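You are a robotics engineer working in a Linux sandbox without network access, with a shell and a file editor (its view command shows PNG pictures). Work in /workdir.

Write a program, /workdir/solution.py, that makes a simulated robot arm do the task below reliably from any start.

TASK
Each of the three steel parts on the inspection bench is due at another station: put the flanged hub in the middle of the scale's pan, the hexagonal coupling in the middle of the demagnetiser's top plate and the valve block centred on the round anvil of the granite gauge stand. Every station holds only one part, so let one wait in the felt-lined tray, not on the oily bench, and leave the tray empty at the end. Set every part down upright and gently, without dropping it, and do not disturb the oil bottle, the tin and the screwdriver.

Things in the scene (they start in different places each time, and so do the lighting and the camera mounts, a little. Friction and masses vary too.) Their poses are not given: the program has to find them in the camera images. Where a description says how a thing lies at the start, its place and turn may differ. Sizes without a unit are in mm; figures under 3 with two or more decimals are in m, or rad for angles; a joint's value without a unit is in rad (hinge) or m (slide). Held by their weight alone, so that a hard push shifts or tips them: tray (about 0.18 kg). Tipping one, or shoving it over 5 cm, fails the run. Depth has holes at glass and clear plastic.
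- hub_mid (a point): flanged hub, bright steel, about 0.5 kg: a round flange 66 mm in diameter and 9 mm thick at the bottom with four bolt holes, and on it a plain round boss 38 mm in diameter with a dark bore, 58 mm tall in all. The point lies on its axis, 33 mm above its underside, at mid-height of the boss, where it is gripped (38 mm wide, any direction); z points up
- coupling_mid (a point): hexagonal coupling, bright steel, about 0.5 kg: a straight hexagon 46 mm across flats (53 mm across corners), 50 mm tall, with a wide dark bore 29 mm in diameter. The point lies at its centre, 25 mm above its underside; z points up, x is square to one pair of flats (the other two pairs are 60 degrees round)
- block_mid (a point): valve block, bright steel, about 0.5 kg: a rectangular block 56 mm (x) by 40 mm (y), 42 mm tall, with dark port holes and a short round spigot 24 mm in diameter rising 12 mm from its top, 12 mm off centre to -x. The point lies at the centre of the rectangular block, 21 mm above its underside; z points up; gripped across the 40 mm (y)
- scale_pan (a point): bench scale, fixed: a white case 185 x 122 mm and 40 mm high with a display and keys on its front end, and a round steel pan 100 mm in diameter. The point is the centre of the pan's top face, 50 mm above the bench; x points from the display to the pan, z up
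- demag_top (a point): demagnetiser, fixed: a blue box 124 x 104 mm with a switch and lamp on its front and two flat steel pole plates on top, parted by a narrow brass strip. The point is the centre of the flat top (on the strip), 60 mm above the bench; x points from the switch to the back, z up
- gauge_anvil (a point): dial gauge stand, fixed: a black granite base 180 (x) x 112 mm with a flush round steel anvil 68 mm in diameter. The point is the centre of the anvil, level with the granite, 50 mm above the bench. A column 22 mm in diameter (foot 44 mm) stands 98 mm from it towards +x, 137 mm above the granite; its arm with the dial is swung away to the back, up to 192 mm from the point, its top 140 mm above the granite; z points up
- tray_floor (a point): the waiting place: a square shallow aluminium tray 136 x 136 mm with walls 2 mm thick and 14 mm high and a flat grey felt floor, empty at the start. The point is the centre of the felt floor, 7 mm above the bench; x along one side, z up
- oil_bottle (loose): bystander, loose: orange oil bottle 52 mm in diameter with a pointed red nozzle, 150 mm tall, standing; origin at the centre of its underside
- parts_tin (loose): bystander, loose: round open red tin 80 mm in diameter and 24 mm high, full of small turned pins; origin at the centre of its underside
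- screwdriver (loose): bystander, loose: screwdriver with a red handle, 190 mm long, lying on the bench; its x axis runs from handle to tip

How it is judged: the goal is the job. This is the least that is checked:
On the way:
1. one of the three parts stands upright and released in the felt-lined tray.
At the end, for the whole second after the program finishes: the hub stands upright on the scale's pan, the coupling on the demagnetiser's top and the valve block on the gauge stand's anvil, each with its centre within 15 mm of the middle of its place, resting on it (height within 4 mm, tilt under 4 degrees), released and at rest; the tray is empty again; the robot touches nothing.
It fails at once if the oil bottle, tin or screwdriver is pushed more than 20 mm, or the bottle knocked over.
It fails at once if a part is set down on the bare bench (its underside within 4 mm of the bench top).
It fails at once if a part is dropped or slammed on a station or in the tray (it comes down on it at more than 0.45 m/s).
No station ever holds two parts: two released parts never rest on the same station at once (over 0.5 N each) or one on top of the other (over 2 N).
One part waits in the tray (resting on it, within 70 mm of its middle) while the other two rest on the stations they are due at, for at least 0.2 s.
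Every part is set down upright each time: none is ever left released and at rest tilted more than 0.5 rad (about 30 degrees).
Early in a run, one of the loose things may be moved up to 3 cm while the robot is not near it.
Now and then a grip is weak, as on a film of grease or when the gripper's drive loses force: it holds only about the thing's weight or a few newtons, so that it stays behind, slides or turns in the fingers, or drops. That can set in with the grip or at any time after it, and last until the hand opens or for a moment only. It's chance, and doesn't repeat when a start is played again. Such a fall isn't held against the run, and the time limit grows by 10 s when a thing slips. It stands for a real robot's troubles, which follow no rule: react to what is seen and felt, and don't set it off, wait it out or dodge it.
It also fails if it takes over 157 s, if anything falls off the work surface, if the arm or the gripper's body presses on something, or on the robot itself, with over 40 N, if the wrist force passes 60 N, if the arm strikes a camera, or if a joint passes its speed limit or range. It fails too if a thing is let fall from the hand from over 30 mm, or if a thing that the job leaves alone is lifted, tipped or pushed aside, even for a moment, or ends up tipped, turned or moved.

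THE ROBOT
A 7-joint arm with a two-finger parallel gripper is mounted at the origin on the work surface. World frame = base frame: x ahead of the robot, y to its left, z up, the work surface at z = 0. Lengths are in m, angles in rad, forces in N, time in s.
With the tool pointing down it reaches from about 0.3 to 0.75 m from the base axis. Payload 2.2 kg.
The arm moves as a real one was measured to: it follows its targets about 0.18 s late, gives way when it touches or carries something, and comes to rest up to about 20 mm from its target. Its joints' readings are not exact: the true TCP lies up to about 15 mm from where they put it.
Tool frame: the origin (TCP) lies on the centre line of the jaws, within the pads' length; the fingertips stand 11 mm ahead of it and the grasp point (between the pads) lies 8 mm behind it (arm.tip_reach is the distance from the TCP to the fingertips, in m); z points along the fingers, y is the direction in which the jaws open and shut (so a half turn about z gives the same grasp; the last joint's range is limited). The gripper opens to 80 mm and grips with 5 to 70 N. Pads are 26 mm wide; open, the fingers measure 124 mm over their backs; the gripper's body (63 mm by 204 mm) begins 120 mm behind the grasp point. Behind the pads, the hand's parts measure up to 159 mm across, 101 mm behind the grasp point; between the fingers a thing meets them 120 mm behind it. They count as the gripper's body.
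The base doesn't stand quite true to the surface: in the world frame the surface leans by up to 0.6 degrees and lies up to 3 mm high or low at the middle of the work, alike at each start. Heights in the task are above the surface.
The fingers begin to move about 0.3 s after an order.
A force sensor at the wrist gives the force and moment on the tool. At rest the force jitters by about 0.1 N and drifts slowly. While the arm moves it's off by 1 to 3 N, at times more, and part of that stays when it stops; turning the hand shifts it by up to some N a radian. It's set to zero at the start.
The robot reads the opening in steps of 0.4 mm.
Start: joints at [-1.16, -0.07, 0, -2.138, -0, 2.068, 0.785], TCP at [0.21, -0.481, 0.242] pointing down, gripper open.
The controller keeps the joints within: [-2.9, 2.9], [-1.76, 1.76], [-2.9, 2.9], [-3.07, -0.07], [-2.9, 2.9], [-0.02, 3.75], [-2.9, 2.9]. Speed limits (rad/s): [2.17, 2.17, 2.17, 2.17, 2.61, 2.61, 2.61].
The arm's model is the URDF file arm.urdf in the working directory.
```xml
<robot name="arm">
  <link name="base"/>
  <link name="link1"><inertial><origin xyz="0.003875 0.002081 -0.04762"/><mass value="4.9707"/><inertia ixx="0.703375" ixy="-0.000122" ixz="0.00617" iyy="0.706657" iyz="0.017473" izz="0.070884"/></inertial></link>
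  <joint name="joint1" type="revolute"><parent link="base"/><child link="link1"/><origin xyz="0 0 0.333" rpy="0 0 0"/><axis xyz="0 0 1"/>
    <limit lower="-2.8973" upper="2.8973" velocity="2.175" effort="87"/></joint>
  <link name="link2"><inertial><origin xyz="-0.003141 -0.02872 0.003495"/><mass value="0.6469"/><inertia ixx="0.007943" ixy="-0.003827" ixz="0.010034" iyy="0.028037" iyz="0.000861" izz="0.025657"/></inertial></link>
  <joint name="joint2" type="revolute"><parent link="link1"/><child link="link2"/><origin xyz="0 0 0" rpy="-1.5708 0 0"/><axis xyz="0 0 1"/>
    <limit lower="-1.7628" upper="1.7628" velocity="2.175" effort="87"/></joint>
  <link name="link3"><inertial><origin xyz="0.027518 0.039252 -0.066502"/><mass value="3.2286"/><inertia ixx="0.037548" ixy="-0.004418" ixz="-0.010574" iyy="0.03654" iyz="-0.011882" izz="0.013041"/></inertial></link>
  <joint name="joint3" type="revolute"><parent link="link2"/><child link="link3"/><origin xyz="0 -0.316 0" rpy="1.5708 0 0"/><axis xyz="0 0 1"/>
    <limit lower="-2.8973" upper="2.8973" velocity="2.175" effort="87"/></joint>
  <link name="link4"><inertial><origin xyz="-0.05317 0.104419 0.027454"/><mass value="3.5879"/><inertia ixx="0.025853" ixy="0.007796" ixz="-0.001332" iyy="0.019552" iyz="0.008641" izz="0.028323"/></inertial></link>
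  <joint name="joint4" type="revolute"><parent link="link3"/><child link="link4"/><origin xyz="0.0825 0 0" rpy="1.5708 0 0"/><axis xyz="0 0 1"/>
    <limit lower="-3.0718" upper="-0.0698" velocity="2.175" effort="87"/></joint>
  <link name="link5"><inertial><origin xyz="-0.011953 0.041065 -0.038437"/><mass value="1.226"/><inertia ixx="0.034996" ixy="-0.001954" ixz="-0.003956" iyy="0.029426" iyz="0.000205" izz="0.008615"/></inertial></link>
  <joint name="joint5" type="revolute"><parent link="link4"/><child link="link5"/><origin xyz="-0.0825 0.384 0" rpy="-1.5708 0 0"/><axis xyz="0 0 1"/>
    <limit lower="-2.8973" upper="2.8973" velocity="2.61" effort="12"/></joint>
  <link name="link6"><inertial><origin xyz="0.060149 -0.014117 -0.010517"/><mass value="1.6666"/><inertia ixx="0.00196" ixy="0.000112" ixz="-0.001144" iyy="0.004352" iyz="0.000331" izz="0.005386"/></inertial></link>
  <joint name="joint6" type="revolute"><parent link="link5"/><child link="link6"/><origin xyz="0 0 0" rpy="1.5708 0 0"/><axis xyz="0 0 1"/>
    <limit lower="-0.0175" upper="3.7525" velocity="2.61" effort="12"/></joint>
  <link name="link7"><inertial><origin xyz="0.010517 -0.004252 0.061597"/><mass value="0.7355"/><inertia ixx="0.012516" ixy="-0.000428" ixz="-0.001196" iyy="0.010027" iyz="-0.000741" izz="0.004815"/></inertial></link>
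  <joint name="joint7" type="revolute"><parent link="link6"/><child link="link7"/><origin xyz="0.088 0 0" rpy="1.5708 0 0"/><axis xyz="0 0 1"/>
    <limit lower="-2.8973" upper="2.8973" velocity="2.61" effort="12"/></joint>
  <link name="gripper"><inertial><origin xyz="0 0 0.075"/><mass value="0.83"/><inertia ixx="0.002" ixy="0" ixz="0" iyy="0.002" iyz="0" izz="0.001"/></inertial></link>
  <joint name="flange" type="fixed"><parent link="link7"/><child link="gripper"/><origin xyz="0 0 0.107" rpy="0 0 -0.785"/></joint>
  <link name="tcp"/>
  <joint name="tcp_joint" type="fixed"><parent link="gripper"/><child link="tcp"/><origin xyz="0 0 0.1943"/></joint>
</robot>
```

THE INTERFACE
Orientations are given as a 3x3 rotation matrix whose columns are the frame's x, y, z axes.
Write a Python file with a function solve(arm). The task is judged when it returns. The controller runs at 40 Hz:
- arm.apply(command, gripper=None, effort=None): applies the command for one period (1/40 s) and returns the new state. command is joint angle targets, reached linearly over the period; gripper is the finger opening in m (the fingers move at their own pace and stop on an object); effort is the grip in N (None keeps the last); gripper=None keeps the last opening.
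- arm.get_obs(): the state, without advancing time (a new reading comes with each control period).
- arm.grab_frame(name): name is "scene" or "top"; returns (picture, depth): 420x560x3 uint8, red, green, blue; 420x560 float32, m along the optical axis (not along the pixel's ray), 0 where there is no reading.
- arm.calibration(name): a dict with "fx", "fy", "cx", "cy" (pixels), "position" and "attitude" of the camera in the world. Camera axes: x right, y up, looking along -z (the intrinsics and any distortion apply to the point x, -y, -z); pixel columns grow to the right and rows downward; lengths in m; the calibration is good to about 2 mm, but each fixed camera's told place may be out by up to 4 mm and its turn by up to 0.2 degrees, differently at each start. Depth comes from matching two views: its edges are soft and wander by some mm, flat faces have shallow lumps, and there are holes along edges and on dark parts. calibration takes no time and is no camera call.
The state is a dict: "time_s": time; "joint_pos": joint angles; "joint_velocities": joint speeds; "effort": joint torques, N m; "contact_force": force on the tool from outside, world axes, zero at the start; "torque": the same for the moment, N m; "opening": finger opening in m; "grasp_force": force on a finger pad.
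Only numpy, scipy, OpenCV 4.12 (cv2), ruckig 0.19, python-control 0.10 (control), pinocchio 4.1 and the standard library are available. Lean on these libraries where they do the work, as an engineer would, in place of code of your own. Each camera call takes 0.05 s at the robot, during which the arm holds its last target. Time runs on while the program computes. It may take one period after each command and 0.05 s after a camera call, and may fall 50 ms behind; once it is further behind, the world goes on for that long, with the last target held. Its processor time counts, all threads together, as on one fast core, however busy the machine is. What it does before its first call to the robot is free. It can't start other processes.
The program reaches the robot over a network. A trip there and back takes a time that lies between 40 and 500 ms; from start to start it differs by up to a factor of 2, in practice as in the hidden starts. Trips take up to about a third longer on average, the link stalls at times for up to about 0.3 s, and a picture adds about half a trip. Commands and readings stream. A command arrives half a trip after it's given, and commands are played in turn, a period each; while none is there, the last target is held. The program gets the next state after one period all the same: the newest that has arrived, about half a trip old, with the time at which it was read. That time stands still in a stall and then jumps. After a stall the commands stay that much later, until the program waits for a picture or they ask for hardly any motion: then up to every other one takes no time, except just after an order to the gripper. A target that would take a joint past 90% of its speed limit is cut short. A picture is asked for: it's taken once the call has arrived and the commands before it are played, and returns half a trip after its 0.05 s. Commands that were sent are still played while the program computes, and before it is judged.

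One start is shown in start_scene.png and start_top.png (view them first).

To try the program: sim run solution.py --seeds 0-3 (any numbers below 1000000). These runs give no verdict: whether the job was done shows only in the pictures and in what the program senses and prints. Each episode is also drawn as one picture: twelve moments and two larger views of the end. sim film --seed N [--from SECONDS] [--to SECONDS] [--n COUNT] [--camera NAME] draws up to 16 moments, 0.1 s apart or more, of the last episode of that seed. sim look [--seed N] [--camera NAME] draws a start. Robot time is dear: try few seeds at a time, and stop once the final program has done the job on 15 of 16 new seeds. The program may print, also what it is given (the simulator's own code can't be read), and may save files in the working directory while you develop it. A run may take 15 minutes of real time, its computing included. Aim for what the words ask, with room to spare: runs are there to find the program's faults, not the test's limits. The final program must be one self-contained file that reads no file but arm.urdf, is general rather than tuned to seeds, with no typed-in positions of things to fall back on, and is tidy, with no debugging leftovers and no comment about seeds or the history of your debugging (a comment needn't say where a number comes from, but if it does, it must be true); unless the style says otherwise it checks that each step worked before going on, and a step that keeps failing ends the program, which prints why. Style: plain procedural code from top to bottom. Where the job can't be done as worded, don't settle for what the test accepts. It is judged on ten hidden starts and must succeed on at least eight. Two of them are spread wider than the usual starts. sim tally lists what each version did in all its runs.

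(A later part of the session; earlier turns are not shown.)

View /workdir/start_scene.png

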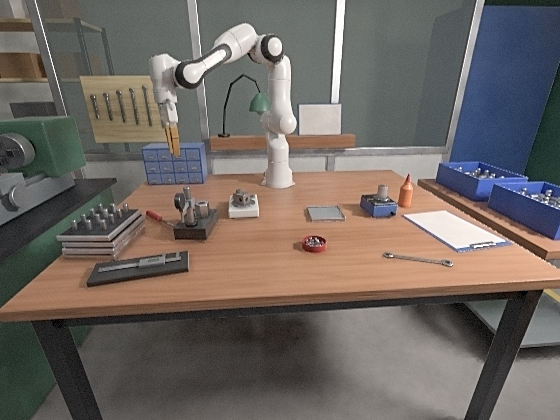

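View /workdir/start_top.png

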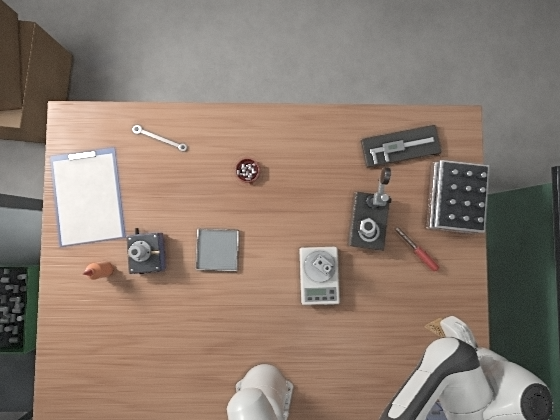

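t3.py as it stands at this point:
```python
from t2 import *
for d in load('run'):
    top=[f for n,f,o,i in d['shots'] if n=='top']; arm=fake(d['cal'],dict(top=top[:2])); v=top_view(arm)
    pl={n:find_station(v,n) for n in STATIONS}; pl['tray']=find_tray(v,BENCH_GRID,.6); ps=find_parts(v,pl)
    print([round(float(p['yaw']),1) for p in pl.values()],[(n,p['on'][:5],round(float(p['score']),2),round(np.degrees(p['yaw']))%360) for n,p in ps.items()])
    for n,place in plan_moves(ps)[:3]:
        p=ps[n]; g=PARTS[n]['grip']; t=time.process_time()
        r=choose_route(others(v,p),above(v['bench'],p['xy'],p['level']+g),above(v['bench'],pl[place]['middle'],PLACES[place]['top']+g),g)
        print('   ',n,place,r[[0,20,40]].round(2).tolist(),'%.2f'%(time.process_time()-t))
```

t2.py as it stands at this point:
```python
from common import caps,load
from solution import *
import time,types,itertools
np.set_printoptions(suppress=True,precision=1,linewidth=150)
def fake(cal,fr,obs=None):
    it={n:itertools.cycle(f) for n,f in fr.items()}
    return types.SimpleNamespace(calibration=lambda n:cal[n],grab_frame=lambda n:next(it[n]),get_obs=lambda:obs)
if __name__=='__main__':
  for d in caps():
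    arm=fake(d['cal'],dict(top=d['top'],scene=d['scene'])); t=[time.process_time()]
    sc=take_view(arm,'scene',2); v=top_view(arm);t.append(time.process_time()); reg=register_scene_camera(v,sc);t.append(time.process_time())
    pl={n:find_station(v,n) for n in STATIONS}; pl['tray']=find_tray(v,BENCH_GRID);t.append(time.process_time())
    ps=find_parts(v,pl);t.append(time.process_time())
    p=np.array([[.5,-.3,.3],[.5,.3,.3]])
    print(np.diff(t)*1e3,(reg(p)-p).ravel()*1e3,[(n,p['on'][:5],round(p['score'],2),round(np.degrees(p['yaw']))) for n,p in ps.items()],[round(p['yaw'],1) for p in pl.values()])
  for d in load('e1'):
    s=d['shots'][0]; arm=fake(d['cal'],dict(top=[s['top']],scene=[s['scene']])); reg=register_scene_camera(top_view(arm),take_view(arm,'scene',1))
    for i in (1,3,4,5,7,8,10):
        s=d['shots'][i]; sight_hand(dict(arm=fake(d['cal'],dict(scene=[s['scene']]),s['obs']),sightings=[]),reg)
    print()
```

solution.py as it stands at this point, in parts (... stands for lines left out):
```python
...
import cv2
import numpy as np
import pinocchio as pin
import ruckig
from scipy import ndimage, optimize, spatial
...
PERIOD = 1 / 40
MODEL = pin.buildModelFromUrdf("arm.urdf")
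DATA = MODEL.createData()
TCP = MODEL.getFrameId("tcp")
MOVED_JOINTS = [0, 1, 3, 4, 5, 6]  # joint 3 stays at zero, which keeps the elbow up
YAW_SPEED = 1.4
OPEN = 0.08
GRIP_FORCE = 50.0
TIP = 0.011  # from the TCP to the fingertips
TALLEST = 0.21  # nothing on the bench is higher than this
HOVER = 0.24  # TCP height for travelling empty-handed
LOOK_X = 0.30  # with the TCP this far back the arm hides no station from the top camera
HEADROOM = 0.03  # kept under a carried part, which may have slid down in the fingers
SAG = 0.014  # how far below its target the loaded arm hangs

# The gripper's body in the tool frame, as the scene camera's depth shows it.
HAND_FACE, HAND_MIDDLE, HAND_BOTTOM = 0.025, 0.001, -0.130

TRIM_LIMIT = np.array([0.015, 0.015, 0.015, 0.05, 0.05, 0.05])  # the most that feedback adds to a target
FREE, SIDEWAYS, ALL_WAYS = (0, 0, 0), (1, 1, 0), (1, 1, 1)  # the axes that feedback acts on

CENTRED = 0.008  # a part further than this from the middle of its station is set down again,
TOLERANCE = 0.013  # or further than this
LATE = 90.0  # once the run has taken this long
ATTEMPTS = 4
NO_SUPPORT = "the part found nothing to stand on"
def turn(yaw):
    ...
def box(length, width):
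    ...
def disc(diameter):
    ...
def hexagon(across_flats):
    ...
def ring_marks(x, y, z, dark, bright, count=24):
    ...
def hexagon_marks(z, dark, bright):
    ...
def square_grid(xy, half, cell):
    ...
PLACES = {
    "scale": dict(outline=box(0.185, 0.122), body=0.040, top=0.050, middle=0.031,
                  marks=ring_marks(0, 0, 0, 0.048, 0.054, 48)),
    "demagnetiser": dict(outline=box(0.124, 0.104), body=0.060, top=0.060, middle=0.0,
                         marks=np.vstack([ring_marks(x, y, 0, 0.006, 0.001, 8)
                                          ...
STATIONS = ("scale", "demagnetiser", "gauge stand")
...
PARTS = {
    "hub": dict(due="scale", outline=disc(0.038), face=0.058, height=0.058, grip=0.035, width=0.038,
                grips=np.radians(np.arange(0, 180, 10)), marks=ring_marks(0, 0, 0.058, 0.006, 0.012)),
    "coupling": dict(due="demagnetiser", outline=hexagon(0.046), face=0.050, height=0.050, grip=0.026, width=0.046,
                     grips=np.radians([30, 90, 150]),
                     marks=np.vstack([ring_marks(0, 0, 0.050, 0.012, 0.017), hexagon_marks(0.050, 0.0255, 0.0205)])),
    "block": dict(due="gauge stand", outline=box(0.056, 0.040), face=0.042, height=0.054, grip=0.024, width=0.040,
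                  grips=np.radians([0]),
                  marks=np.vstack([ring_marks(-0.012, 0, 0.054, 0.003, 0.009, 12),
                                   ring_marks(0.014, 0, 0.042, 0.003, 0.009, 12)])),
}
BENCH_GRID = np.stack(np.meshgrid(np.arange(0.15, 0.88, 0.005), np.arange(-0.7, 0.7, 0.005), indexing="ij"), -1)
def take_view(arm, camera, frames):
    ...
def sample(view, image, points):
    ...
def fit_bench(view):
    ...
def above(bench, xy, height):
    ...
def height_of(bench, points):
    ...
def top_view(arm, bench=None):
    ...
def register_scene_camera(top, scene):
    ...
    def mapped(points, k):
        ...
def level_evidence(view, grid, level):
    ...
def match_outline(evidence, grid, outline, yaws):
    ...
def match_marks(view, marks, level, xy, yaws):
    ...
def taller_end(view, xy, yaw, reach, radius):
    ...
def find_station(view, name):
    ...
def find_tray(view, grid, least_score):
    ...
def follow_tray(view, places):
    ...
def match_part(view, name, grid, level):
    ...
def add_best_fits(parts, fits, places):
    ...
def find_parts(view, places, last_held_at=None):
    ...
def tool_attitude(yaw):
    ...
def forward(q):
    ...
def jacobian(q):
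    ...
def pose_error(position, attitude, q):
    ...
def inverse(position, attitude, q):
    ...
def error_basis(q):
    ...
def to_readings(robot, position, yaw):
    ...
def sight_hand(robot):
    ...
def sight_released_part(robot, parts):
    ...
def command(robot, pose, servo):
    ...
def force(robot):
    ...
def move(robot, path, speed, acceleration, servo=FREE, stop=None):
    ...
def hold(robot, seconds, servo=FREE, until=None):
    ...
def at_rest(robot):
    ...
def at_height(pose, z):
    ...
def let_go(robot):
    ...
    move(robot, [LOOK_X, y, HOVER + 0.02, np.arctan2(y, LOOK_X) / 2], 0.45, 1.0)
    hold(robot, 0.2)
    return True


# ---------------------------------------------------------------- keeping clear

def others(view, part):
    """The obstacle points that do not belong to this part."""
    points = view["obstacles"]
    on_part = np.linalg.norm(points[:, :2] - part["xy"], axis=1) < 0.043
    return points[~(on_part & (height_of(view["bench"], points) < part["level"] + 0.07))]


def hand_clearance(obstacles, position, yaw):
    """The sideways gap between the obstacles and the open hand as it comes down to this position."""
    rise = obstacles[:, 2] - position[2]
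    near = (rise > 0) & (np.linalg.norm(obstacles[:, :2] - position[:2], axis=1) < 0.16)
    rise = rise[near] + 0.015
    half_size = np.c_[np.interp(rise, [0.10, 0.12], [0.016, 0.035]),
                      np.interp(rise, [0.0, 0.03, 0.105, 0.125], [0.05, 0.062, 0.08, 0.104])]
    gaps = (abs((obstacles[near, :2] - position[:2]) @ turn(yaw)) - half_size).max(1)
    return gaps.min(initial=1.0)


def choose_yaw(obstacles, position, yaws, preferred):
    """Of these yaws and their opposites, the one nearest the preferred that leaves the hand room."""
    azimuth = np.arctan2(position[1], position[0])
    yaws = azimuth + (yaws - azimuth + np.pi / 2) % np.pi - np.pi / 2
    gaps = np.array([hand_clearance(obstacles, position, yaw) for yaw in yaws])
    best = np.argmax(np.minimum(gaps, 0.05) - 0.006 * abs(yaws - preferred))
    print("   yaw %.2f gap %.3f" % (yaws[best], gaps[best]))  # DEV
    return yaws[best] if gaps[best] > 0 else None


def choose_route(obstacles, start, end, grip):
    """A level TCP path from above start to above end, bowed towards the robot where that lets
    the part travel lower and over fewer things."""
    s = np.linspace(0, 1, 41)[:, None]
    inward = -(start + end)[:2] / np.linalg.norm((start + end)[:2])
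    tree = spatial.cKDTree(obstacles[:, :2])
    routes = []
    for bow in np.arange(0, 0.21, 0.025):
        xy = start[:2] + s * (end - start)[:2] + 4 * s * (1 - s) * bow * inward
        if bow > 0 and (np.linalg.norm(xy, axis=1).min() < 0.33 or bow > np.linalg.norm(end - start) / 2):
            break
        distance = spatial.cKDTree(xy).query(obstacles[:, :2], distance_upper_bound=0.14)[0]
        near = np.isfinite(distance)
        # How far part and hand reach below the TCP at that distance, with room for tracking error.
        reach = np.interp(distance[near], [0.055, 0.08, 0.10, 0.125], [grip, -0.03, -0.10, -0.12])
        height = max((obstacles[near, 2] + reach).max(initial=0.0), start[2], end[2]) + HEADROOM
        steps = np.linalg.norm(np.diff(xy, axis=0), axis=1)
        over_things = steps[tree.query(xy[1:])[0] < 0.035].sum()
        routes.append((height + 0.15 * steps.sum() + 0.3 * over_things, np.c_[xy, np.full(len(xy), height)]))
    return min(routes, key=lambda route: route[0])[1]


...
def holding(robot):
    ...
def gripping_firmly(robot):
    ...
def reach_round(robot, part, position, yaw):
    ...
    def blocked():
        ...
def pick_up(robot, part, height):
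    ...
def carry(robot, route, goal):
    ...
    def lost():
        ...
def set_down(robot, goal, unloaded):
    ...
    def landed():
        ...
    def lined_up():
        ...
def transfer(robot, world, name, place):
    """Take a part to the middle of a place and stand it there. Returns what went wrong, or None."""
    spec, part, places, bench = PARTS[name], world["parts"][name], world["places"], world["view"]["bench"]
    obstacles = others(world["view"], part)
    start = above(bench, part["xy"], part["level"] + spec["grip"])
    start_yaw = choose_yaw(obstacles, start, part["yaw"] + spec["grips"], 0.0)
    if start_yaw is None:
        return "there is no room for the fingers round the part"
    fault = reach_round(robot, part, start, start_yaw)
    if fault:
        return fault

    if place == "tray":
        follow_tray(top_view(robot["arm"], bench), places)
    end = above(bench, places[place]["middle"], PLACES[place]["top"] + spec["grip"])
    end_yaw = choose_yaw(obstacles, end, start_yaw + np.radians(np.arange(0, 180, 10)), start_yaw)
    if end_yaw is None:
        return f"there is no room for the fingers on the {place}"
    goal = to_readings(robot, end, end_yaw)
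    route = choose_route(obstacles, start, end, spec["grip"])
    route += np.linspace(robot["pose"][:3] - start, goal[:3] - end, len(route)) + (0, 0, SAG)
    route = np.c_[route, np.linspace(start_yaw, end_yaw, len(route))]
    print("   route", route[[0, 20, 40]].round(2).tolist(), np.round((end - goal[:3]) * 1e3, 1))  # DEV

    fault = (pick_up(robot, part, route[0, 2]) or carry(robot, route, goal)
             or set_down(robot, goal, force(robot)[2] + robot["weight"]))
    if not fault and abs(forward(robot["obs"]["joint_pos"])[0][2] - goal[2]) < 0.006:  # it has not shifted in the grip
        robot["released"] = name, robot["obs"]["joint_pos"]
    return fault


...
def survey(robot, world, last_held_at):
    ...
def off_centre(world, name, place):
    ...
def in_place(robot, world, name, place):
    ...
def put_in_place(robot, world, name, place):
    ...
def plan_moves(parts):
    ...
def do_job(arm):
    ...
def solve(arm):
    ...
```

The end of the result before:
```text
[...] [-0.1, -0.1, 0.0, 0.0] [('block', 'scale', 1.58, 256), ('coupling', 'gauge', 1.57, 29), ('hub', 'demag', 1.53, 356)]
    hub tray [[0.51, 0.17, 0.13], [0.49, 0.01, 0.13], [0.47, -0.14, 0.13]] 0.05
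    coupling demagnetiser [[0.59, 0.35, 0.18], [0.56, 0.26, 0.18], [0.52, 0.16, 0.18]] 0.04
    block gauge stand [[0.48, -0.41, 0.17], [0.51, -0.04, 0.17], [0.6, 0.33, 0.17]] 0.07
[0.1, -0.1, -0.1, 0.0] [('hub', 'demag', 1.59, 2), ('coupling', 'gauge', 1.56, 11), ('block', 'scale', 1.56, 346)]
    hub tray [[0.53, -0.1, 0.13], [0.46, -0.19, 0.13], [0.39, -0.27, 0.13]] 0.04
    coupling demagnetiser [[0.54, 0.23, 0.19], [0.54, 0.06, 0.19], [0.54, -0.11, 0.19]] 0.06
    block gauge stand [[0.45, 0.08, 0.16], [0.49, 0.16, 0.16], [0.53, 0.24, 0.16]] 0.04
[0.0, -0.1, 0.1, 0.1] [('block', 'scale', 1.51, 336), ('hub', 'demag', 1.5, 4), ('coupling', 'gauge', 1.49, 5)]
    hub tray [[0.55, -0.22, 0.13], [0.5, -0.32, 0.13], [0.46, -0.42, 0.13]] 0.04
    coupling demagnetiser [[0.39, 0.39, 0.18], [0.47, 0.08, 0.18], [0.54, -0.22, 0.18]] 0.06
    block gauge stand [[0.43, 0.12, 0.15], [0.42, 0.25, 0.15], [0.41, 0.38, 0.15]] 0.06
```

```bash
cd /workdir; cat > ed.py <<'E'
s=open('solution.py').read()
def rep(a,b):
    global s
    assert s.count(a)==1,a
    s=s.replace(a,b)
def between(a,b,new):
    global s
    i=s.index(a); j=s.index(b,i) if b else len(s)
    s=s[:i]+new+s[j:]
def save(): open('solution.py','w').write(s)
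E
python - <<'E'
from ed import *
between("def others(","def choose_yaw",'''def others(view, part):
    """The obstacle points that belong neither to this part nor to the fringe the depth draws behind its edges."""
    points, camera = view["obstacles"], view["cal"]["position"]
    top = above(view["bench"], part["xy"], part["level"] + PARTS[part["name"]]["face"])
    level_with_top = camera + (points - camera) * ((top[2] - camera[2]) / (points[:, 2:] - camera[2]))
    distance = np.minimum(*[np.linalg.norm((p - top)[:, :2], axis=1) for p in (points, level_with_top)])
    return points[(distance > 0.043) | (points[:, 2] > top[2] + 0.025)]


def hand_clearance(obstacles, position, yaw):
    """The sideways gap between the obstacles and the open hand as it comes down to this position."""
    rise = obstacles[:, 2] - position[2]
    near = (rise > 0) & (np.linalg.norm(obstacles[:, :2] - position[:2], axis=1) < 0.17)
    half_size = np.stack([np.interp(rise[near] + 0.015, HAND_RISE, half) for half in HAND_HALF_SIZE], -1)
    return (abs((obstacles[near, :2] - position[:2]) @ turn(yaw)) - half_size).max(1).min(initial=1.0)


def passing_height(obstacles, xy, yaw, grip):
    """The TCP height at which the hand, or the part in it, would skim the obstacles round xy."""
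    local = abs((obstacles[:, :2] - xy) @ turn(yaw))
    rise = np.maximum(*[np.interp(d - 0.012, half, HAND_RISE, right=1.0) for d, half in zip(local.T, HAND_HALF_SIZE)])
    rise[np.linalg.norm(local, axis=1) < 0.05] = -grip
    return (obstacles[:, 2] - rise).max(initial=0.0)


''')
rep('''TRIM_LIMIT = np''','''# Half the open hand's thickness and width at some heights over the TCP.
HAND_RISE = (-0.011, 0.027, 0.109, 0.128)
HAND_HALF_SIZE = ((0.014, 0.015, 0.016, 0.034), (0.048, 0.062, 0.080, 0.102))

TRIM_LIMIT = np''')
rep("if gaps[best] > 0 else","if gaps[best] > -0.005 else")
between("def choose_route","\n# ------",'''def choose_route(obstacles, start, end, start_yaw, end_yaw, grip):
    """Level poses from above start to above end, bowed towards the robot where that lets the part
    travel lower and over fewer things."""
    s = np.linspace(0, 1, 41)[:, None]
    yaws = np.linspace(start_yaw, end_yaw, len(s))
    inward = -(start + end)[:2] / np.linalg.norm((start + end)[:2])
    tree = spatial.cKDTree(obstacles[:, :2])
    routes = []
    for bow in np.arange(0, 0.21, 0.04):
        path = start[:2] + s * (end - start)[:2] + 4 * s * (1 - s) * bow * inward
        if bow > 0 and (np.linalg.norm(path, axis=1).min() < 0.33 or bow > np.linalg.norm(end - start) / 2):
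            break
        height = HEADROOM + max(start[2], end[2], *[
            passing_height(obstacles[tree.query_ball_point(xy, 0.125)], xy, yaw, grip) for xy, yaw in zip(path, yaws)])
        steps = np.linalg.norm(np.diff(path, axis=0), axis=1)
        over_things = steps[tree.query(path[1:])[0] < 0.035].sum()
        routes.append((height + 0.15 * steps.sum() + 0.3 * over_things, np.c_[path, np.full(len(s), height), yaws]))
    return min(routes, key=lambda route: route[0])[1]

''')
between("    route = choose_route","    print(",'''    route = choose_route(obstacles, start, end, start_yaw, end_yaw, spec["grip"])
    route[:, :3] += np.linspace(robot["pose"][:3] - start, goal[:3] - end, len(route)) + (0, 0, SAG)
''')
save()
E
python - <<'E'
s=open('/workdir/t3.py').read()
s=s[:s.index("        r=choose")]+'''        o=others(v,p);a=above(v['bench'],p['xy'],p['level']+g);b=above(v['bench'],pl[place]['middle'],PLACES[place]['top']+g)
        y0=choose_yaw(o,a,p['yaw']+PARTS[n]['grips'],0);y1=choose_yaw(o,b,y0+np.radians(np.arange(0,180,10)),y0)
        r=choose_route(o,a,b,y0,y1,g)
        print('   ',n,place,r[[0,20,40]].round(2).tolist(),'%.2f %.3f %.3f'%(time.process_time()-t,hand_clearance(o,a,y0),hand_clearance(o,b,y1)))
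'''
open('/workdir/t3.py','w').write(s)
E
OPENBLAS_NUM_THREADS=1 python t3.py | grep -v yaw
```

```text
[0.1, -0.1, 0.0, 0.0] [('block', 'scale', 1.63, 175), ('coupling', 'gauge', 1.4, 38), ('hub', 'demag', 1.35, 1)]
    hub tray [[0.59, 0.14, 0.13, 0.02], [0.5, 0.27, 0.13, 0.02], [0.41, 0.41, 0.13, 0.02]] 0.10 1.000 0.058
Traceback (most recent call last):
  File "/workdir/t3.py", line 10, in <module>
    r=choose_route(o,a,b,y0,y1,g)
  File "/workdir/solution.py", line 508, in choose_route
    yaws = np.linspace(start_yaw, end_yaw, len(s))
TypeError: unsupported operand type(s) for -: 'NoneType' and 'float'
```

```bash
cd /workdir; wc -l solution.py; grep -c '^def' solution.py; grep '^def' solution.py | sort | uniq -d; cat > t4.py <<'E'
from t2 import *
d=load('run')[0]
top=[f for n,f,o,i in d['shots'] if n=='top']; arm=fake(d['cal'],dict(top=top[:2])); v=top_view(arm)
pl={n:find_station(v,n) for n in STATIONS}; pl['tray']=find_tray(v,BENCH_GRID,.6); ps=find_parts(v,pl)
p=ps['coupling']; o=others(v,p); a=above(v['bench'],p['xy'],.076); y=choose_yaw(o,a,p['yaw']+PARTS['coupling']['grips'],0)
b=above(v['bench'],pl['demagnetiser']['middle'],.086); print(y,choose_yaw(o,b,np.radians(np.arange(0,180,10)),0))
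E
python t4.py
```

```text
751 solution.py
59
   yaw 0.14 gap 0.062
   yaw 0.00 gap -0.015
0.13962634015954656 None
```

```bash
cd /workdir; sed -i "s/o=others(v,p);a=/v['obstacles']=o=others(v,p);a=/" t3.py; OPENBLAS_NUM_THREADS=1 python t3.py | grep -v 'yaw\|^\['; cat solution.py wrap.py > dev.py; time sim run dev.py --seeds 9-12 | grep -v 'yaw\|grip err'
```

```text
    hub tray [[0.59, 0.14, 0.13, 0.02], [0.5, 0.27, 0.13, 0.02], [0.41, 0.41, 0.13, 0.02]] 0.11 1.000 0.058
    coupling demagnetiser [[0.58, -0.1, 0.12, 0.14], [0.59, 0.02, 0.12, 0.14], [0.59, 0.14, 0.12, 0.14]] 0.11 0.062 1.000
    block gauge stand [[0.39, -0.26, 0.11, -0.09], [0.45, -0.17, 0.11, -0.09], [0.59, -0.11, 0.11, -0.09]] 0.13 1.000 0.053
    hub tray [[0.59, -0.25, 0.16, 0.07], [0.51, -0.04, 0.16, 0.07], [0.43, 0.18, 0.16, 0.07]] 0.16 1.000 0.125
    coupling demagnetiser [[0.63, 0.21, 0.12, -0.26], [0.62, -0.02, 0.12, -0.26], [0.6, -0.25, 0.12, -0.26]] 0.17 0.060 1.000
    block gauge stand [[0.46, -0.1, 0.11, 0.7], [0.55, 0.05, 0.11, 0.44], [0.63, 0.19, 0.11, 0.17]] 0.14 1.000 0.052
    hub tray [[0.51, 0.17, 0.12, -0.07], [0.49, 0.01, 0.12, -0.07], [0.47, -0.14, 0.12, -0.07]] 0.09 1.000 1.000
    coupling demagnetiser [[0.59, 0.35, 0.12, -0.02], [0.56, 0.26, 0.12, -0.02], [0.52, 0.16, 0.12, -0.02]] 0.09 0.058 1.000
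    block gauge stand [[0.48, -0.41, 0.11, -1.82], [0.5, -0.03, 0.11, -1.03], [0.6, 0.33, 0.11, -0.24]] 0.12 0.094 0.052
    hub tray [[0.53, -0.0, 0.13, 0.07], [0.56, -0.15, 0.13, 0.07], [0.58, -0.3, 0.13, 0.07]] 0.14 1.000 0.100
    coupling demagnetiser [[0.41, 0.3, 0.12, 0.49], [0.43, 0.14, 0.12, 0.49], [0.53, 0.0, 0.12, 0.49]] 0.12 0.024 1.000
    block gauge stand [[0.4, -0.19, 0.11, -0.54], [0.4, 0.05, 0.11, -0.37], [0.39, 0.29, 0.11, -0.19]] 0.08 1.000 0.053
    hub tray [[0.58, -0.22, 0.13, 0.07], [0.51, -0.01, 0.13, 0.07], [0.45, 0.2, 0.13, 0.07]] 0.11 0.073 0.068
    coupling demagnetiser [[0.54, -0.38, 0.12, 0.35], [0.52, -0.27, 0.12, 0.35], [0.58, -0.21, 0.12, 0.35]] 0.12 0.032 0.073
    block gauge stand [[0.4, 0.39, 0.11, 2.16], [0.38, 0.01, 0.11, 1.2], [0.52, -0.37, 0.11, 0.24]] 0.09 0.029 0.054
    hub tray [[0.55, 0.1, 0.13, 0.07], [0.41, -0.06, 0.13, 0.07], [0.51, -0.26, 0.13, 0.07]] 0.19 0.078 0.078
    coupling demagnetiser [[0.59, 0.28, 0.12, 0.3], [0.57, 0.19, 0.12, 0.3], [0.55, 0.1, 0.12, 0.3]] 0.10 0.053 0.070
    block gauge stand [[0.53, -0.06, 0.11, 0.58], [0.4, 0.08, 0.11, 0.31], [0.58, 0.3, 0.11, 0.05]] 0.15 1.000 0.053
    hub tray [[0.59, -0.12, 0.13, 0.0], [0.59, 0.11, 0.13, 0.0], [0.6, 0.33, 0.13, 0.0]] 0.16 1.000 0.076
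    coupling demagnetiser [[0.42, -0.33, 0.12, 0.16], [0.47, -0.21, 0.12, 0.16], [0.58, -0.12, 0.12, 0.16]] 0.12 0.041 1.000
    block gauge stand [[0.46, 0.18, 0.1, 0.0], [0.43, -0.07, 0.1, 0.0], [0.41, -0.33, 0.1, 0.0]] 0.09 1.000 0.053
    hub tray [[0.51, 0.17, 0.12, -0.07], [0.49, 0.01, 0.12, -0.07], [0.47, -0.14, 0.12, -0.07]] 0.10 1.000 1.000
    coupling demagnetiser [[0.59, 0.35, 0.12, -0.02], [0.56, 0.26, 0.12, -0.02], [0.52, 0.16, 0.12, -0.02]] 0.10 0.058 1.000
    block gauge stand [[0.48, -0.41, 0.11, -1.82], [0.5, -0.03, 0.11, -1.03], [0.6, 0.33, 0.11, -0.24]] 0.13 0.094 0.052
    hub tray [[0.53, -0.1, 0.13, 0.03], [0.46, -0.19, 0.13, 0.03], [0.39, -0.27, 0.13, 0.03]] 0.09 1.000 0.074
    coupling demagnetiser [[0.54, 0.23, 0.12, -0.33], [0.54, 0.06, 0.12, -0.33], [0.54, -0.11, 0.12, -0.33]] 0.19 0.045 1.000
    block gauge stand [[0.45, 0.08, 0.11, -0.24], [0.49, 0.16, 0.11, -0.24], [0.53, 0.24, 0.11, -0.24]] 0.12 1.000 0.057
    hub tray [[0.55, -0.22, 0.13, 0.07], [0.5, -0.32, 0.13, 0.07], [0.46, -0.42, 0.13, 0.07]] 0.10 1.000 0.052
    coupling demagnetiser [[0.39, 0.39, 0.12, 0.61], [0.35, 0.06, 0.12, 0.61], [0.54, -0.22, 0.12, 0.61]] 0.13 0.046 1.000
    block gauge stand [[0.43, 0.12, 0.1, -0.42], [0.42, 0.25, 0.1, -0.24], [0.41, 0.38, 0.1, -0.07]] 0.13 1.000 0.043
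seed 9: ran (122.99 s, 1.47 s of it while the program computed)
  peaks (forces smoothed over 0.04 s; joint_speed as a share of its limit): {'wrist_N': 6.89, 'joint_speed': 0.65}
  printed:
    data/run_1799218982377778.pkl
       hand [ 0.478 -0.163  0.235] [-4.   2.4 -9.4]
       route [[0.49, -0.17, 0.15, -0.02], [0.52, -0.08, 0.15, -0.02], [0.56, 0.01, 0.15, -0.02]] [-6.   1.1 -6.9]
       weight 5.02 [-3.   2.2 18.9  1.9  4.3  1.9]
       landed dz -1.8 [-1.3  0.1  3.2  0.4 -0.4 -0.3] 2.5 50
       released: jaws [-0.02 -1.  ] resid -4.5
    22 s: hub to the tray: set down
       [('block', 'scale', 1.61, 0.05, [4.0, -0.5]), ('coupling', 'gauge', 1.57, 0.05, [-9.5, -16.0]), ('hub', 'tray', 1.47, 0.007, [2.5, 8.5])]
       hand [0.499 0.388 0.232] [ -0.4  11.1 -11.1]
       route [[0.5, 0.38, 0.14, 0.4], [0.46, 0.1, 0.14, 0.4], [0.49, -0.17, 0.14, 0.4]] [-2.6  5.2 -7.5]
       weight 3.42 [-1.8 -0.8 13.2 -6.6 10.2 -0.2]
       landed dz -3.2 [-0.5  0.6 -5.3  2.5  4.8  0. ] 2.6 50
       released: jaws [ 0.39 -0.92] resid -1.8
    44 s: coupling to the demagnetiser: set down
       [('coupling', 'demag', 1.59, 0.06, [5.5, 3.0]), ('block', 'scale', 1.56, 0.05, [4.0, -0.5]), ('hub', 'tray', 1.47, 0.007, [3.0, 8.5])]
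       hand [ 0.516 -0.427  0.234] [-4.1  0.8 -7.1]
       route [[0.52, -0.43, 0.13, 0.73], [0.36, -0.01, 0.13, 0.47], [0.51, 0.4, 0.13, 0.21]] [-2.6  6.7 -8.2]
       weight 6.27 [-3.   3.2 18.2  5.2  2.1 -0.7]
       landed dz -0.3 [-4.4 -4.  -5.  -4.6  3.1 -0.2] 2.3 49
       released: jaws [ 0.21 -0.98] resid 2.2
    67 s: block to the gauge stand: set down
       [('block', 'gauge', 1.59, 0.05, [-5.0, 0.0]), ('coupling', 'demag', 1.59, 0.06, [5.5, 3.0]), ('hub', 'tray', 1.51, 0.007, [2.5, 8.5])]
       hand [0.551 0.017 0.233] [-3.5  6.5 -7.4]
       route [[0.56, 0.01, 0.14, -0.07], [0.35, -0.14, 0.14, -0.07], [0.52, -0.43, 0.14, -0.07]] [-5.   4.4 -8.5]
       weight 4.83 [-5.4  0.5 19.2  1.1  5.4 -0.2]
       landed dz -0.4 [-1.6  2.2 -2.7 -1.6 -5.1  1. ] 2.2 50
       released: jaws [-0.07 -1.  ] resid -5.7
    89 s: hub to the scale: set down
       [('block', 'gauge', 1.58, 0.05, [-5.0, 0.0]), ('coupling', 'demag', 1.56, 0.06, [5.5, 3.0]), ('hub', 'scale', 1.54, 0.05, [12.5, 2.5])]
       hand [ 0.523 -0.425  0.234] [-4.   0.7 -7.4]
       route [[0.53, -0.43, 0.14, -0.05], [0.52, -0.43, 0.14, -0.05], [0.52, -0.43, 0.14, -0.05]] [-4.8  5.3 -8.6]
    102 s: hub to the scale: the grip is weak
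       [('block', 'gauge', 1.58, 0.05, [-5.0, 0.0]), ('hub', 'scale', 1.57, 0.05, [-25.0, 7.5]), ('coupling', 'demag', 1.56, 0.06, [5.5, 2.5])]
       hand [ 0.489 -0.417  0.234] [-5.2  3.8 -8.1]
       route [[0.49, -0.43, 0.14, -0.02], [0.5, -0.43, 0.14, -0.02], [0.52, -0.43, 0.14, -0.02]] [-5.2  5.2 -8.6]
       weight 5.24 [-2.9  3.5 16.5  3.4  4.3  1.1]
       landed dz -0.2 [-1.8  1.6 -4.2 -2.9 -3.4  0.9] 2.1 50
       released: jaws [-0.02 -1.  ] resid -3.8
    121 s: hub to the scale: set down
       [('block', 'gauge', 1.58, 0.05, [-5.0, 0.0]), ('hub', 'scale', 1.55, 0.05, [3.0, 2.0]), ('coupling', 'demag', 1.55, 0.06, [5.5, 3.0])]
    The hub stands 3.6 mm from the middle of the scale.
    The coupling stands 6.3 mm from the middle of the demagnetiser.
    The block stands 5.0 mm from the middle of the gauge stand.
    Done.
seed 10: ran (126.36 s, 1.41 s of it while the program computed)
  peaks (forces smoothed over 0.04 s; joint_speed as a share of its limit): {'wrist_N': 6.05, 'joint_speed': 0.64}
  printed:
    data/run_1799218982717769.pkl
       hand [0.616 0.202 0.233] [-5.9 10.2 -1. ]
       route [[0.62, 0.19, 0.14, 0.07], [0.55, 0.26, 0.14, 0.07], [0.48, 0.32, 0.14, 0.07]] [-7.4  7.5 -0.9]
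       weight 4.36 [-5.2 -2.4 15.7 -1.6  7.3 -1.9]
       landed dz -1.6 [-1.2 -0.7 -6.9 -2.3  4.5 -1.5] 2.6 50
       released: jaws [ 0.07 -1.  ] resid 8.8
    25 s: hub to the tray: set down
       [('coupling', 'gauge', 1.59, 0.05, [-5.0, 17.5]), ('block', 'scale', 1.42, 0.05, [-3.5, 3.0]), ('hub', 'tray', 1.31, 0.007, [-3.5, 12.5])]
       hand [ 0.467 -0.349  0.233] [-6.1  5.4 -4.5]
       route [[0.47, -0.36, 0.14, -0.17], [0.43, -0.07, 0.14, -0.17], [0.63, 0.19, 0.14, -0.17]] [-7.5  4.2 -3.2]
       weight 3.41 [-3.5  3.6 16.6  7.7  7.2  0.1]
       landed dz -3.3 [-3.8 -1.  -3.   0.1 -1.3 -1.4] 2.2 49
       released: jaws [-0.17 -0.99] resid 0.7
    47 s: coupling to the demagnetiser: set down
       [('block', 'scale', 1.47, 0.05, [-3.5, 3.0]), ('coupling', 'demag', 1.45, 0.06, [5.5, 0.5]), ('hub', 'tray', 1.38, 0.007, [-3.5, 12.5])]
       hand [ 0.5   -0.074  0.233] [-7.6  1.6  0.6]
       route [[0.51, -0.08, 0.13, 0.98], [0.49, -0.23, 0.13, 0.63], [0.48, -0.37, 0.13, 0.28]] [-5.5  5.6 -1.9]
       weight 4.42 [-3.9  1.  18.2  1.3  5.8  0.2]
       landed dz -0.5 [-3.6  3.6 -5.3  3.5  0.9 -2.3] 2.8 50
       released: jaws [ 0.28 -0.96] resid -1.4
    68 s: block to the gauge stand: set down
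       [('block', 'gauge', 1.56, 0.05, [8.0, -1.5]), ('coupling', 'demag', 1.47, 0.06, [5.5, 0.5]), ('hub', 'tray', 1.41, 0.007, [-3.5, 12.5])]
       hand [ 0.482 -0.365  0.233] [-5.6  4.4 -3.2]
       route [[0.49, -0.37, 0.13, 0.3], [0.48, -0.37, 0.13, 0.3], [0.48, -0.37, 0.13, 0.3]] [-6.1  5.9 -2.2]
       weight 5.04 [-3.2  3.3 18.9  5.8  5.9  0. ]
       landed dz -2.8 [-2.2  2.1 -4.8  5.6  5.6 -1. ] 2.0 50
       released: jaws [ 0.29 -0.96] resid -1.0
    89 s: block to the gauge stand: set down
       [('block', 'gauge', 1.53, 0.05, [4.5, -1.0]), ('coupling', 'demag', 1.44, 0.06, [5.5, 0.5]), ('hub', 'tray', 1.4, 0.007, [-3.5, 12.5])]
       hand [0.478 0.323 0.232] [-6.3  6.9 -1.5]
       route [[0.49, 0.32, 0.14, 0.03], [0.5, 0.12, 0.14, 0.03], [0.51, -0.08, 0.14, 0.03]] [-7.5  4.9 -1.7]
    102 s: hub to the scale: the grip is weak
       [('block', 'gauge', 1.55, 0.05, [4.5, -1.0]), ('coupling', 'demag', 1.49, 0.06, [5.5, 0.5]), ('hub', 'tray', 1.34, 0.007, [-3.5, 8.0])]
       hand [0.48  0.316 0.232] [-5.6  7.6 -2.5]
       route [[0.49, 0.31, 0.14, 0.03], [0.5, 0.12, 0.14, 0.03], [0.51, -0.08, 0.14, 0.03]] [-7.3  5.1 -1.8]
       weight 4.30 [-4.1 -2.3 16.1 -2.9  5.4 -0. ]
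       landed dz 0.6 [-3.8  0.8 -4.6  1.3  2.   0.9] 2.3 50
       released: jaws [ 0.03 -1.  ] resid 0.2
    124 s: hub to the scale: set down
       [('block', 'gauge', 1.53, 0.05, [4.5, -1.0]), ('coupling', 'demag', 1.49, 0.06, [5.5, 0.5]), ('hub', 'scale', 1.4, 0.05, [7.5, -1.0])]
    The hub stands 7.6 mm from the middle of the scale.
    The coupling stands 5.5 mm from the middle of the demagnetiser.
    The block stands 4.6 mm from the middle of the gauge stand.
    Done.
seed 11: ran (109.72 s, 1.34 s of it while the program computed)
  peaks (forces smoothed over 0.04 s; joint_speed as a share of its limit): {'wrist_N': 6.76, 'joint_speed': 0.63}
  printed:
    data/run_1799218982483043.pkl
       hand [ 0.59  -0.32   0.234] [-10.7   5.   -2.6]
       route [[0.6, -0.33, 0.15, 0.02], [0.37, -0.02, 0.15, 0.02], [0.54, 0.28, 0.15, 0.02]] [-10.1  -0.6  -2.8]
       weight 4.08 [-4.3  3.5 14.9  5.1  6.3  0.9]
       landed dz -0.9 [-1.1 -0.9  3.2  0.3 -0.9 -0.6] 2.5 50
       released: jaws [ 0.02 -1.  ] resid -0.2
    25 s: hub to the tray: set down
       [('block', 'scale', 1.54, 0.05, [-4.0, 6.5]), ('coupling', 'gauge', 1.49, 0.05, [5.0, -19.0]), ('hub', 'tray', 1.45, 0.007, [-6.0, 1.0])]
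       hand [ 0.54  -0.177  0.233] [-11.1   5.3   1.9]
       route [[0.55, -0.18, 0.14, 0.56], [0.57, -0.26, 0.14, 0.56], [0.6, -0.33, 0.14, 0.56]] [-10.5   5.3  -1.1]
       weight 4.47 [-4.7  2.1 18.1  3.6  7.5 -0.2]
       landed dz -1.2 [-3.1  1.7 -3.2  1.2 -2.2  0.5] 1.9 50
       released: jaws [ 0.53 -0.85] resid -1.1
    46 s: coupling to the demagnetiser: set down
       [('coupling', 'demag', 1.61, 0.06, [6.5, 1.0]), ('block', 'scale', 1.57, 0.05, [-4.0, 6.5]), ('hub', 'tray', 1.5, 0.007, [-6.0, 1.0])]
       hand [0.433 0.001 0.234] [-11.4   4.2   4.5]
       route [[0.45, -0.0, 0.13, 0.75], [0.5, -0.08, 0.13, 0.58], [0.55, -0.16, 0.13, 0.4]] [-11.7   4.7   0.5]
       weight 5.47 [-2.4  0.3 19.4 -0.1  0.6  0.3]
       landed dz -0.1 [-5.1  1.5 -3.4  2.   1.8 -1.8] 2.6 49
       released: jaws [ 0.39 -0.92] resid 0.1
    66 s: block to the gauge stand: set down
       [('block', 'gauge', 1.62, 0.05, [10.0, 0.0]), ('coupling', 'demag', 1.61, 0.06, [6.5, 1.0]), ('hub', 'tray', 1.52, 0.007, [-6.0, 1.0])]
       hand [ 0.546 -0.16   0.232] [-11.4   5.1   2.6]
       route [[0.56, -0.16, 0.13, 0.35], [0.55, -0.16, 0.13, 0.35], [0.55, -0.16, 0.13, 0.35]] [-11.7   4.7   1.1]
       weight 5.67 [-3.7  1.6 20.8  2.3  4.9 -0.4]
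       landed dz -2.7 [-2.5  1.  -5.4  3.1  7.5 -0.1] 2.6 50
       released: jaws [ 0.34 -0.94] resid 0.0
    86 s: block to the gauge stand: set down
       [('coupling', 'demag', 1.64, 0.06, [6.5, 1.0]), ('block', 'gauge', 1.58, 0.05, [5.5, -0.5]), ('hub', 'tray', 1.55, 0.007, [-6.0, 1.0])]
       hand [0.52  0.285 0.232] [-9.9 12.  -3.9]
       route [[0.53, 0.28, 0.14, 0.0], [0.49, 0.14, 0.14, 0.0], [0.45, -0.01, 0.14, 0.0]] [-11.3   4.7   0.5]
       weight 4.38 [-4.3 -2.  16.1 -2.4  5.8 -0.2]
       landed dz -2.0 [-1.3  0.2 -5.1 -0.1  3.9  1.1] 2.9 50
       released: jaws [-0. -1.] resid 2.2
    108 s: hub to the scale: set down
       [('coupling', 'demag', 1.61, 0.06, [6.5, 1.0]), ('block', 'gauge', 1.6, 0.05, [5.5, -0.5]), ('hub', 'scale', 1.41, 0.05, [5.0, -2.5])]
    The hub stands 5.6 mm from the middle of the scale.
    The coupling stands 6.6 mm from the middle of the demagnetiser.
    The block stands 5.5 mm from the middle of the gauge stand.
    Done.
seed 12: ran (134.3 s, 1.48 s of it while the program computed)
  peaks (forces smoothed over 0.04 s; joint_speed as a share of its limit): {'wrist_N': 6.72, 'joint_speed': 0.69}
  printed:
    data/run_1799218982395977.pkl
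       hand [ 0.487 -0.196  0.235] [-8.1  4.1 -2.3]
       route [[0.5, -0.21, 0.15, -0.07], [0.47, -0.1, 0.15, -0.07], [0.43, 0.0, 0.15, -0.07]] [-8.8  2.  -2. ]
       weight 3.79 [-3.9  2.9 16.7  3.7  7.6  1.9]
       landed dz -3.5 [-2.2  0.1 -2.  -0.1  3.5 -0.7] 2.6 50
       released: jaws [-0.07 -1.  ] resid -3.2
    23 s: hub to the tray: set down
       [('hub', 'tray', 1.6, 0.007, [4.5, 7.0]), ('block', 'scale', 1.56, 0.05, [-1.5, 0.5]), ('coupling', 'gauge', 1.55, 0.05, [0.5, 2.5])]
       hand [0.466 0.382 0.232] [-8.7  9.7 -6.4]
       route [[0.48, 0.38, 0.14, 0.56], [0.49, 0.09, 0.14, 0.56], [0.5, -0.2, 0.14, 0.56]] [-6.6  5.9 -3.3]
       weight 5.34 [-3.9 -2.7 17.6 -2.5  4.3 -0.3]
       landed dz 0.2 [-5.2  2.2 -4.7  2.3  1.2  0.5] 2.1 49
       released: jaws [ 0.53 -0.85] resid -1.5
    46 s: coupling to the demagnetiser: set down
       [('block', 'scale', 1.57, 0.05, [-1.5, 0.5]), ('hub', 'tray', 1.56, 0.007, [4.5, 7.0]), ('coupling', 'demag', 1.51, 0.06, [10.0, 2.0])]
       hand [ 0.507 -0.194  0.232] [-9.2  5.2 -2.5]
       route [[0.52, -0.2, 0.14, -0.52], [0.51, -0.2, 0.14, -0.52], [0.51, -0.2, 0.14, -0.52]] [-8.2  6.  -3.2]
       weight 5.18 [-4.7  2.9 19.6  2.8  5.5  1.3]
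       landed dz -2.6 [-2.3  0.9 -6.4  3.2  6.3  9.7] 3.2 50
       released: jaws [-0.51 -0.86] resid -6.1
    67 s: coupling to the demagnetiser: set down
       [('hub', 'tray', 1.59, 0.007, [4.5, 7.0]), ('block', 'scale', 1.59, 0.05, [-1.5, 0.5]), ('coupling', 'demag', 1.5, 0.06, [10.5, 1.5])]
       hand [ 0.507 -0.195  0.232] [-8.3  4.9 -1.2]
       route [[0.52, -0.2, 0.14, 0.51], [0.51, -0.2, 0.14, 0.51], [0.5, -0.2, 0.14, 0.51]] [-7.2  7.1 -2.7]
       weight 4.88 [-4.1  2.4 19.6  2.8  5.7  0.1]
       landed dz -2.4 [-3.1  1.4 -4.8  3.9  8.5  0.1] 2.7 50
       released: jaws [ 0.48 -0.87] resid -0.5
    88 s: coupling to the demagnetiser: set down
       [('block', 'scale', 1.58, 0.05, [-1.5, 0.5]), ('hub', 'tray', 1.54, 0.007, [4.0, 7.0]), ('coupling', 'demag', 1.45, 0.06, [6.5, 0.5])]
       hand [0.647 0.195 0.233] [-8.5 12.4 -6. ]
       route [[0.66, 0.19, 0.13, 0.58], [0.53, 0.26, 0.13, 0.4], [0.48, 0.37, 0.13, 0.23]] [-10.6   7.9  -3.5]
       weight 5.98 [-4.4 -1.5 19.2 -1.   6.4 -0.9]
       landed dz -1.6 [-4.6 -3.6 -0.2 -5.3  6.9 -0.7] 2.4 50
       released: jaws [ 0.23 -0.97] resid 6.6
    111 s: block to the gauge stand: set down
       [('block', 'gauge', 1.57, 0.05, [8.5, -2.0]), ('hub', 'tray', 1.55, 0.007, [4.5, 7.0]), ('coupling', 'demag', 1.49, 0.06, [6.5, 0.5])]
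       hand [0.421 0.012 0.234] [-8.5  7.  -1.2]
       route [[0.44, 0.0, 0.14, -0.07], [0.55, 0.1, 0.14, -0.07], [0.66, 0.19, 0.14, -0.07]] [-9.4  7.  -3.8]
       weight 4.03 [-4.8  0.1 15.2 -0.2  4.7 -0.2]
       landed dz 0.1 [-2.1 -0.2 -5.9  2.6 -5.  -0.9] 2.0 50
       released: jaws [-0.07 -1.  ] resid 0.2
    132 s: hub to the scale: set down
       [('block', 'gauge', 1.56, 0.05, [8.5, -2.0]), ('hub', 'scale', 1.52, 0.05, [5.5, 0.0]), ('coupling', 'demag', 1.43, 0.06, [6.5, 0.5])]
    The hub stands 5.5 mm from the middle of the scale.
    The coupling stands 6.5 mm from the middle of the demagnetiser.
    The block stands 8.7 mm from the middle of the gauge stand.
    Done.
seed 9 drawn, picture: /workdir/pics/film_28_9.png
seed 10 drawn, picture: /workdir/pics/film_28_10.png
seed 11 drawn, picture: /workdir/pics/film_28_11.png
seed 12 drawn, picture: /workdir/pics/film_28_12.png
4 run

real	6m35.732s
user	0m0.076s
sys	0m0.057s
```

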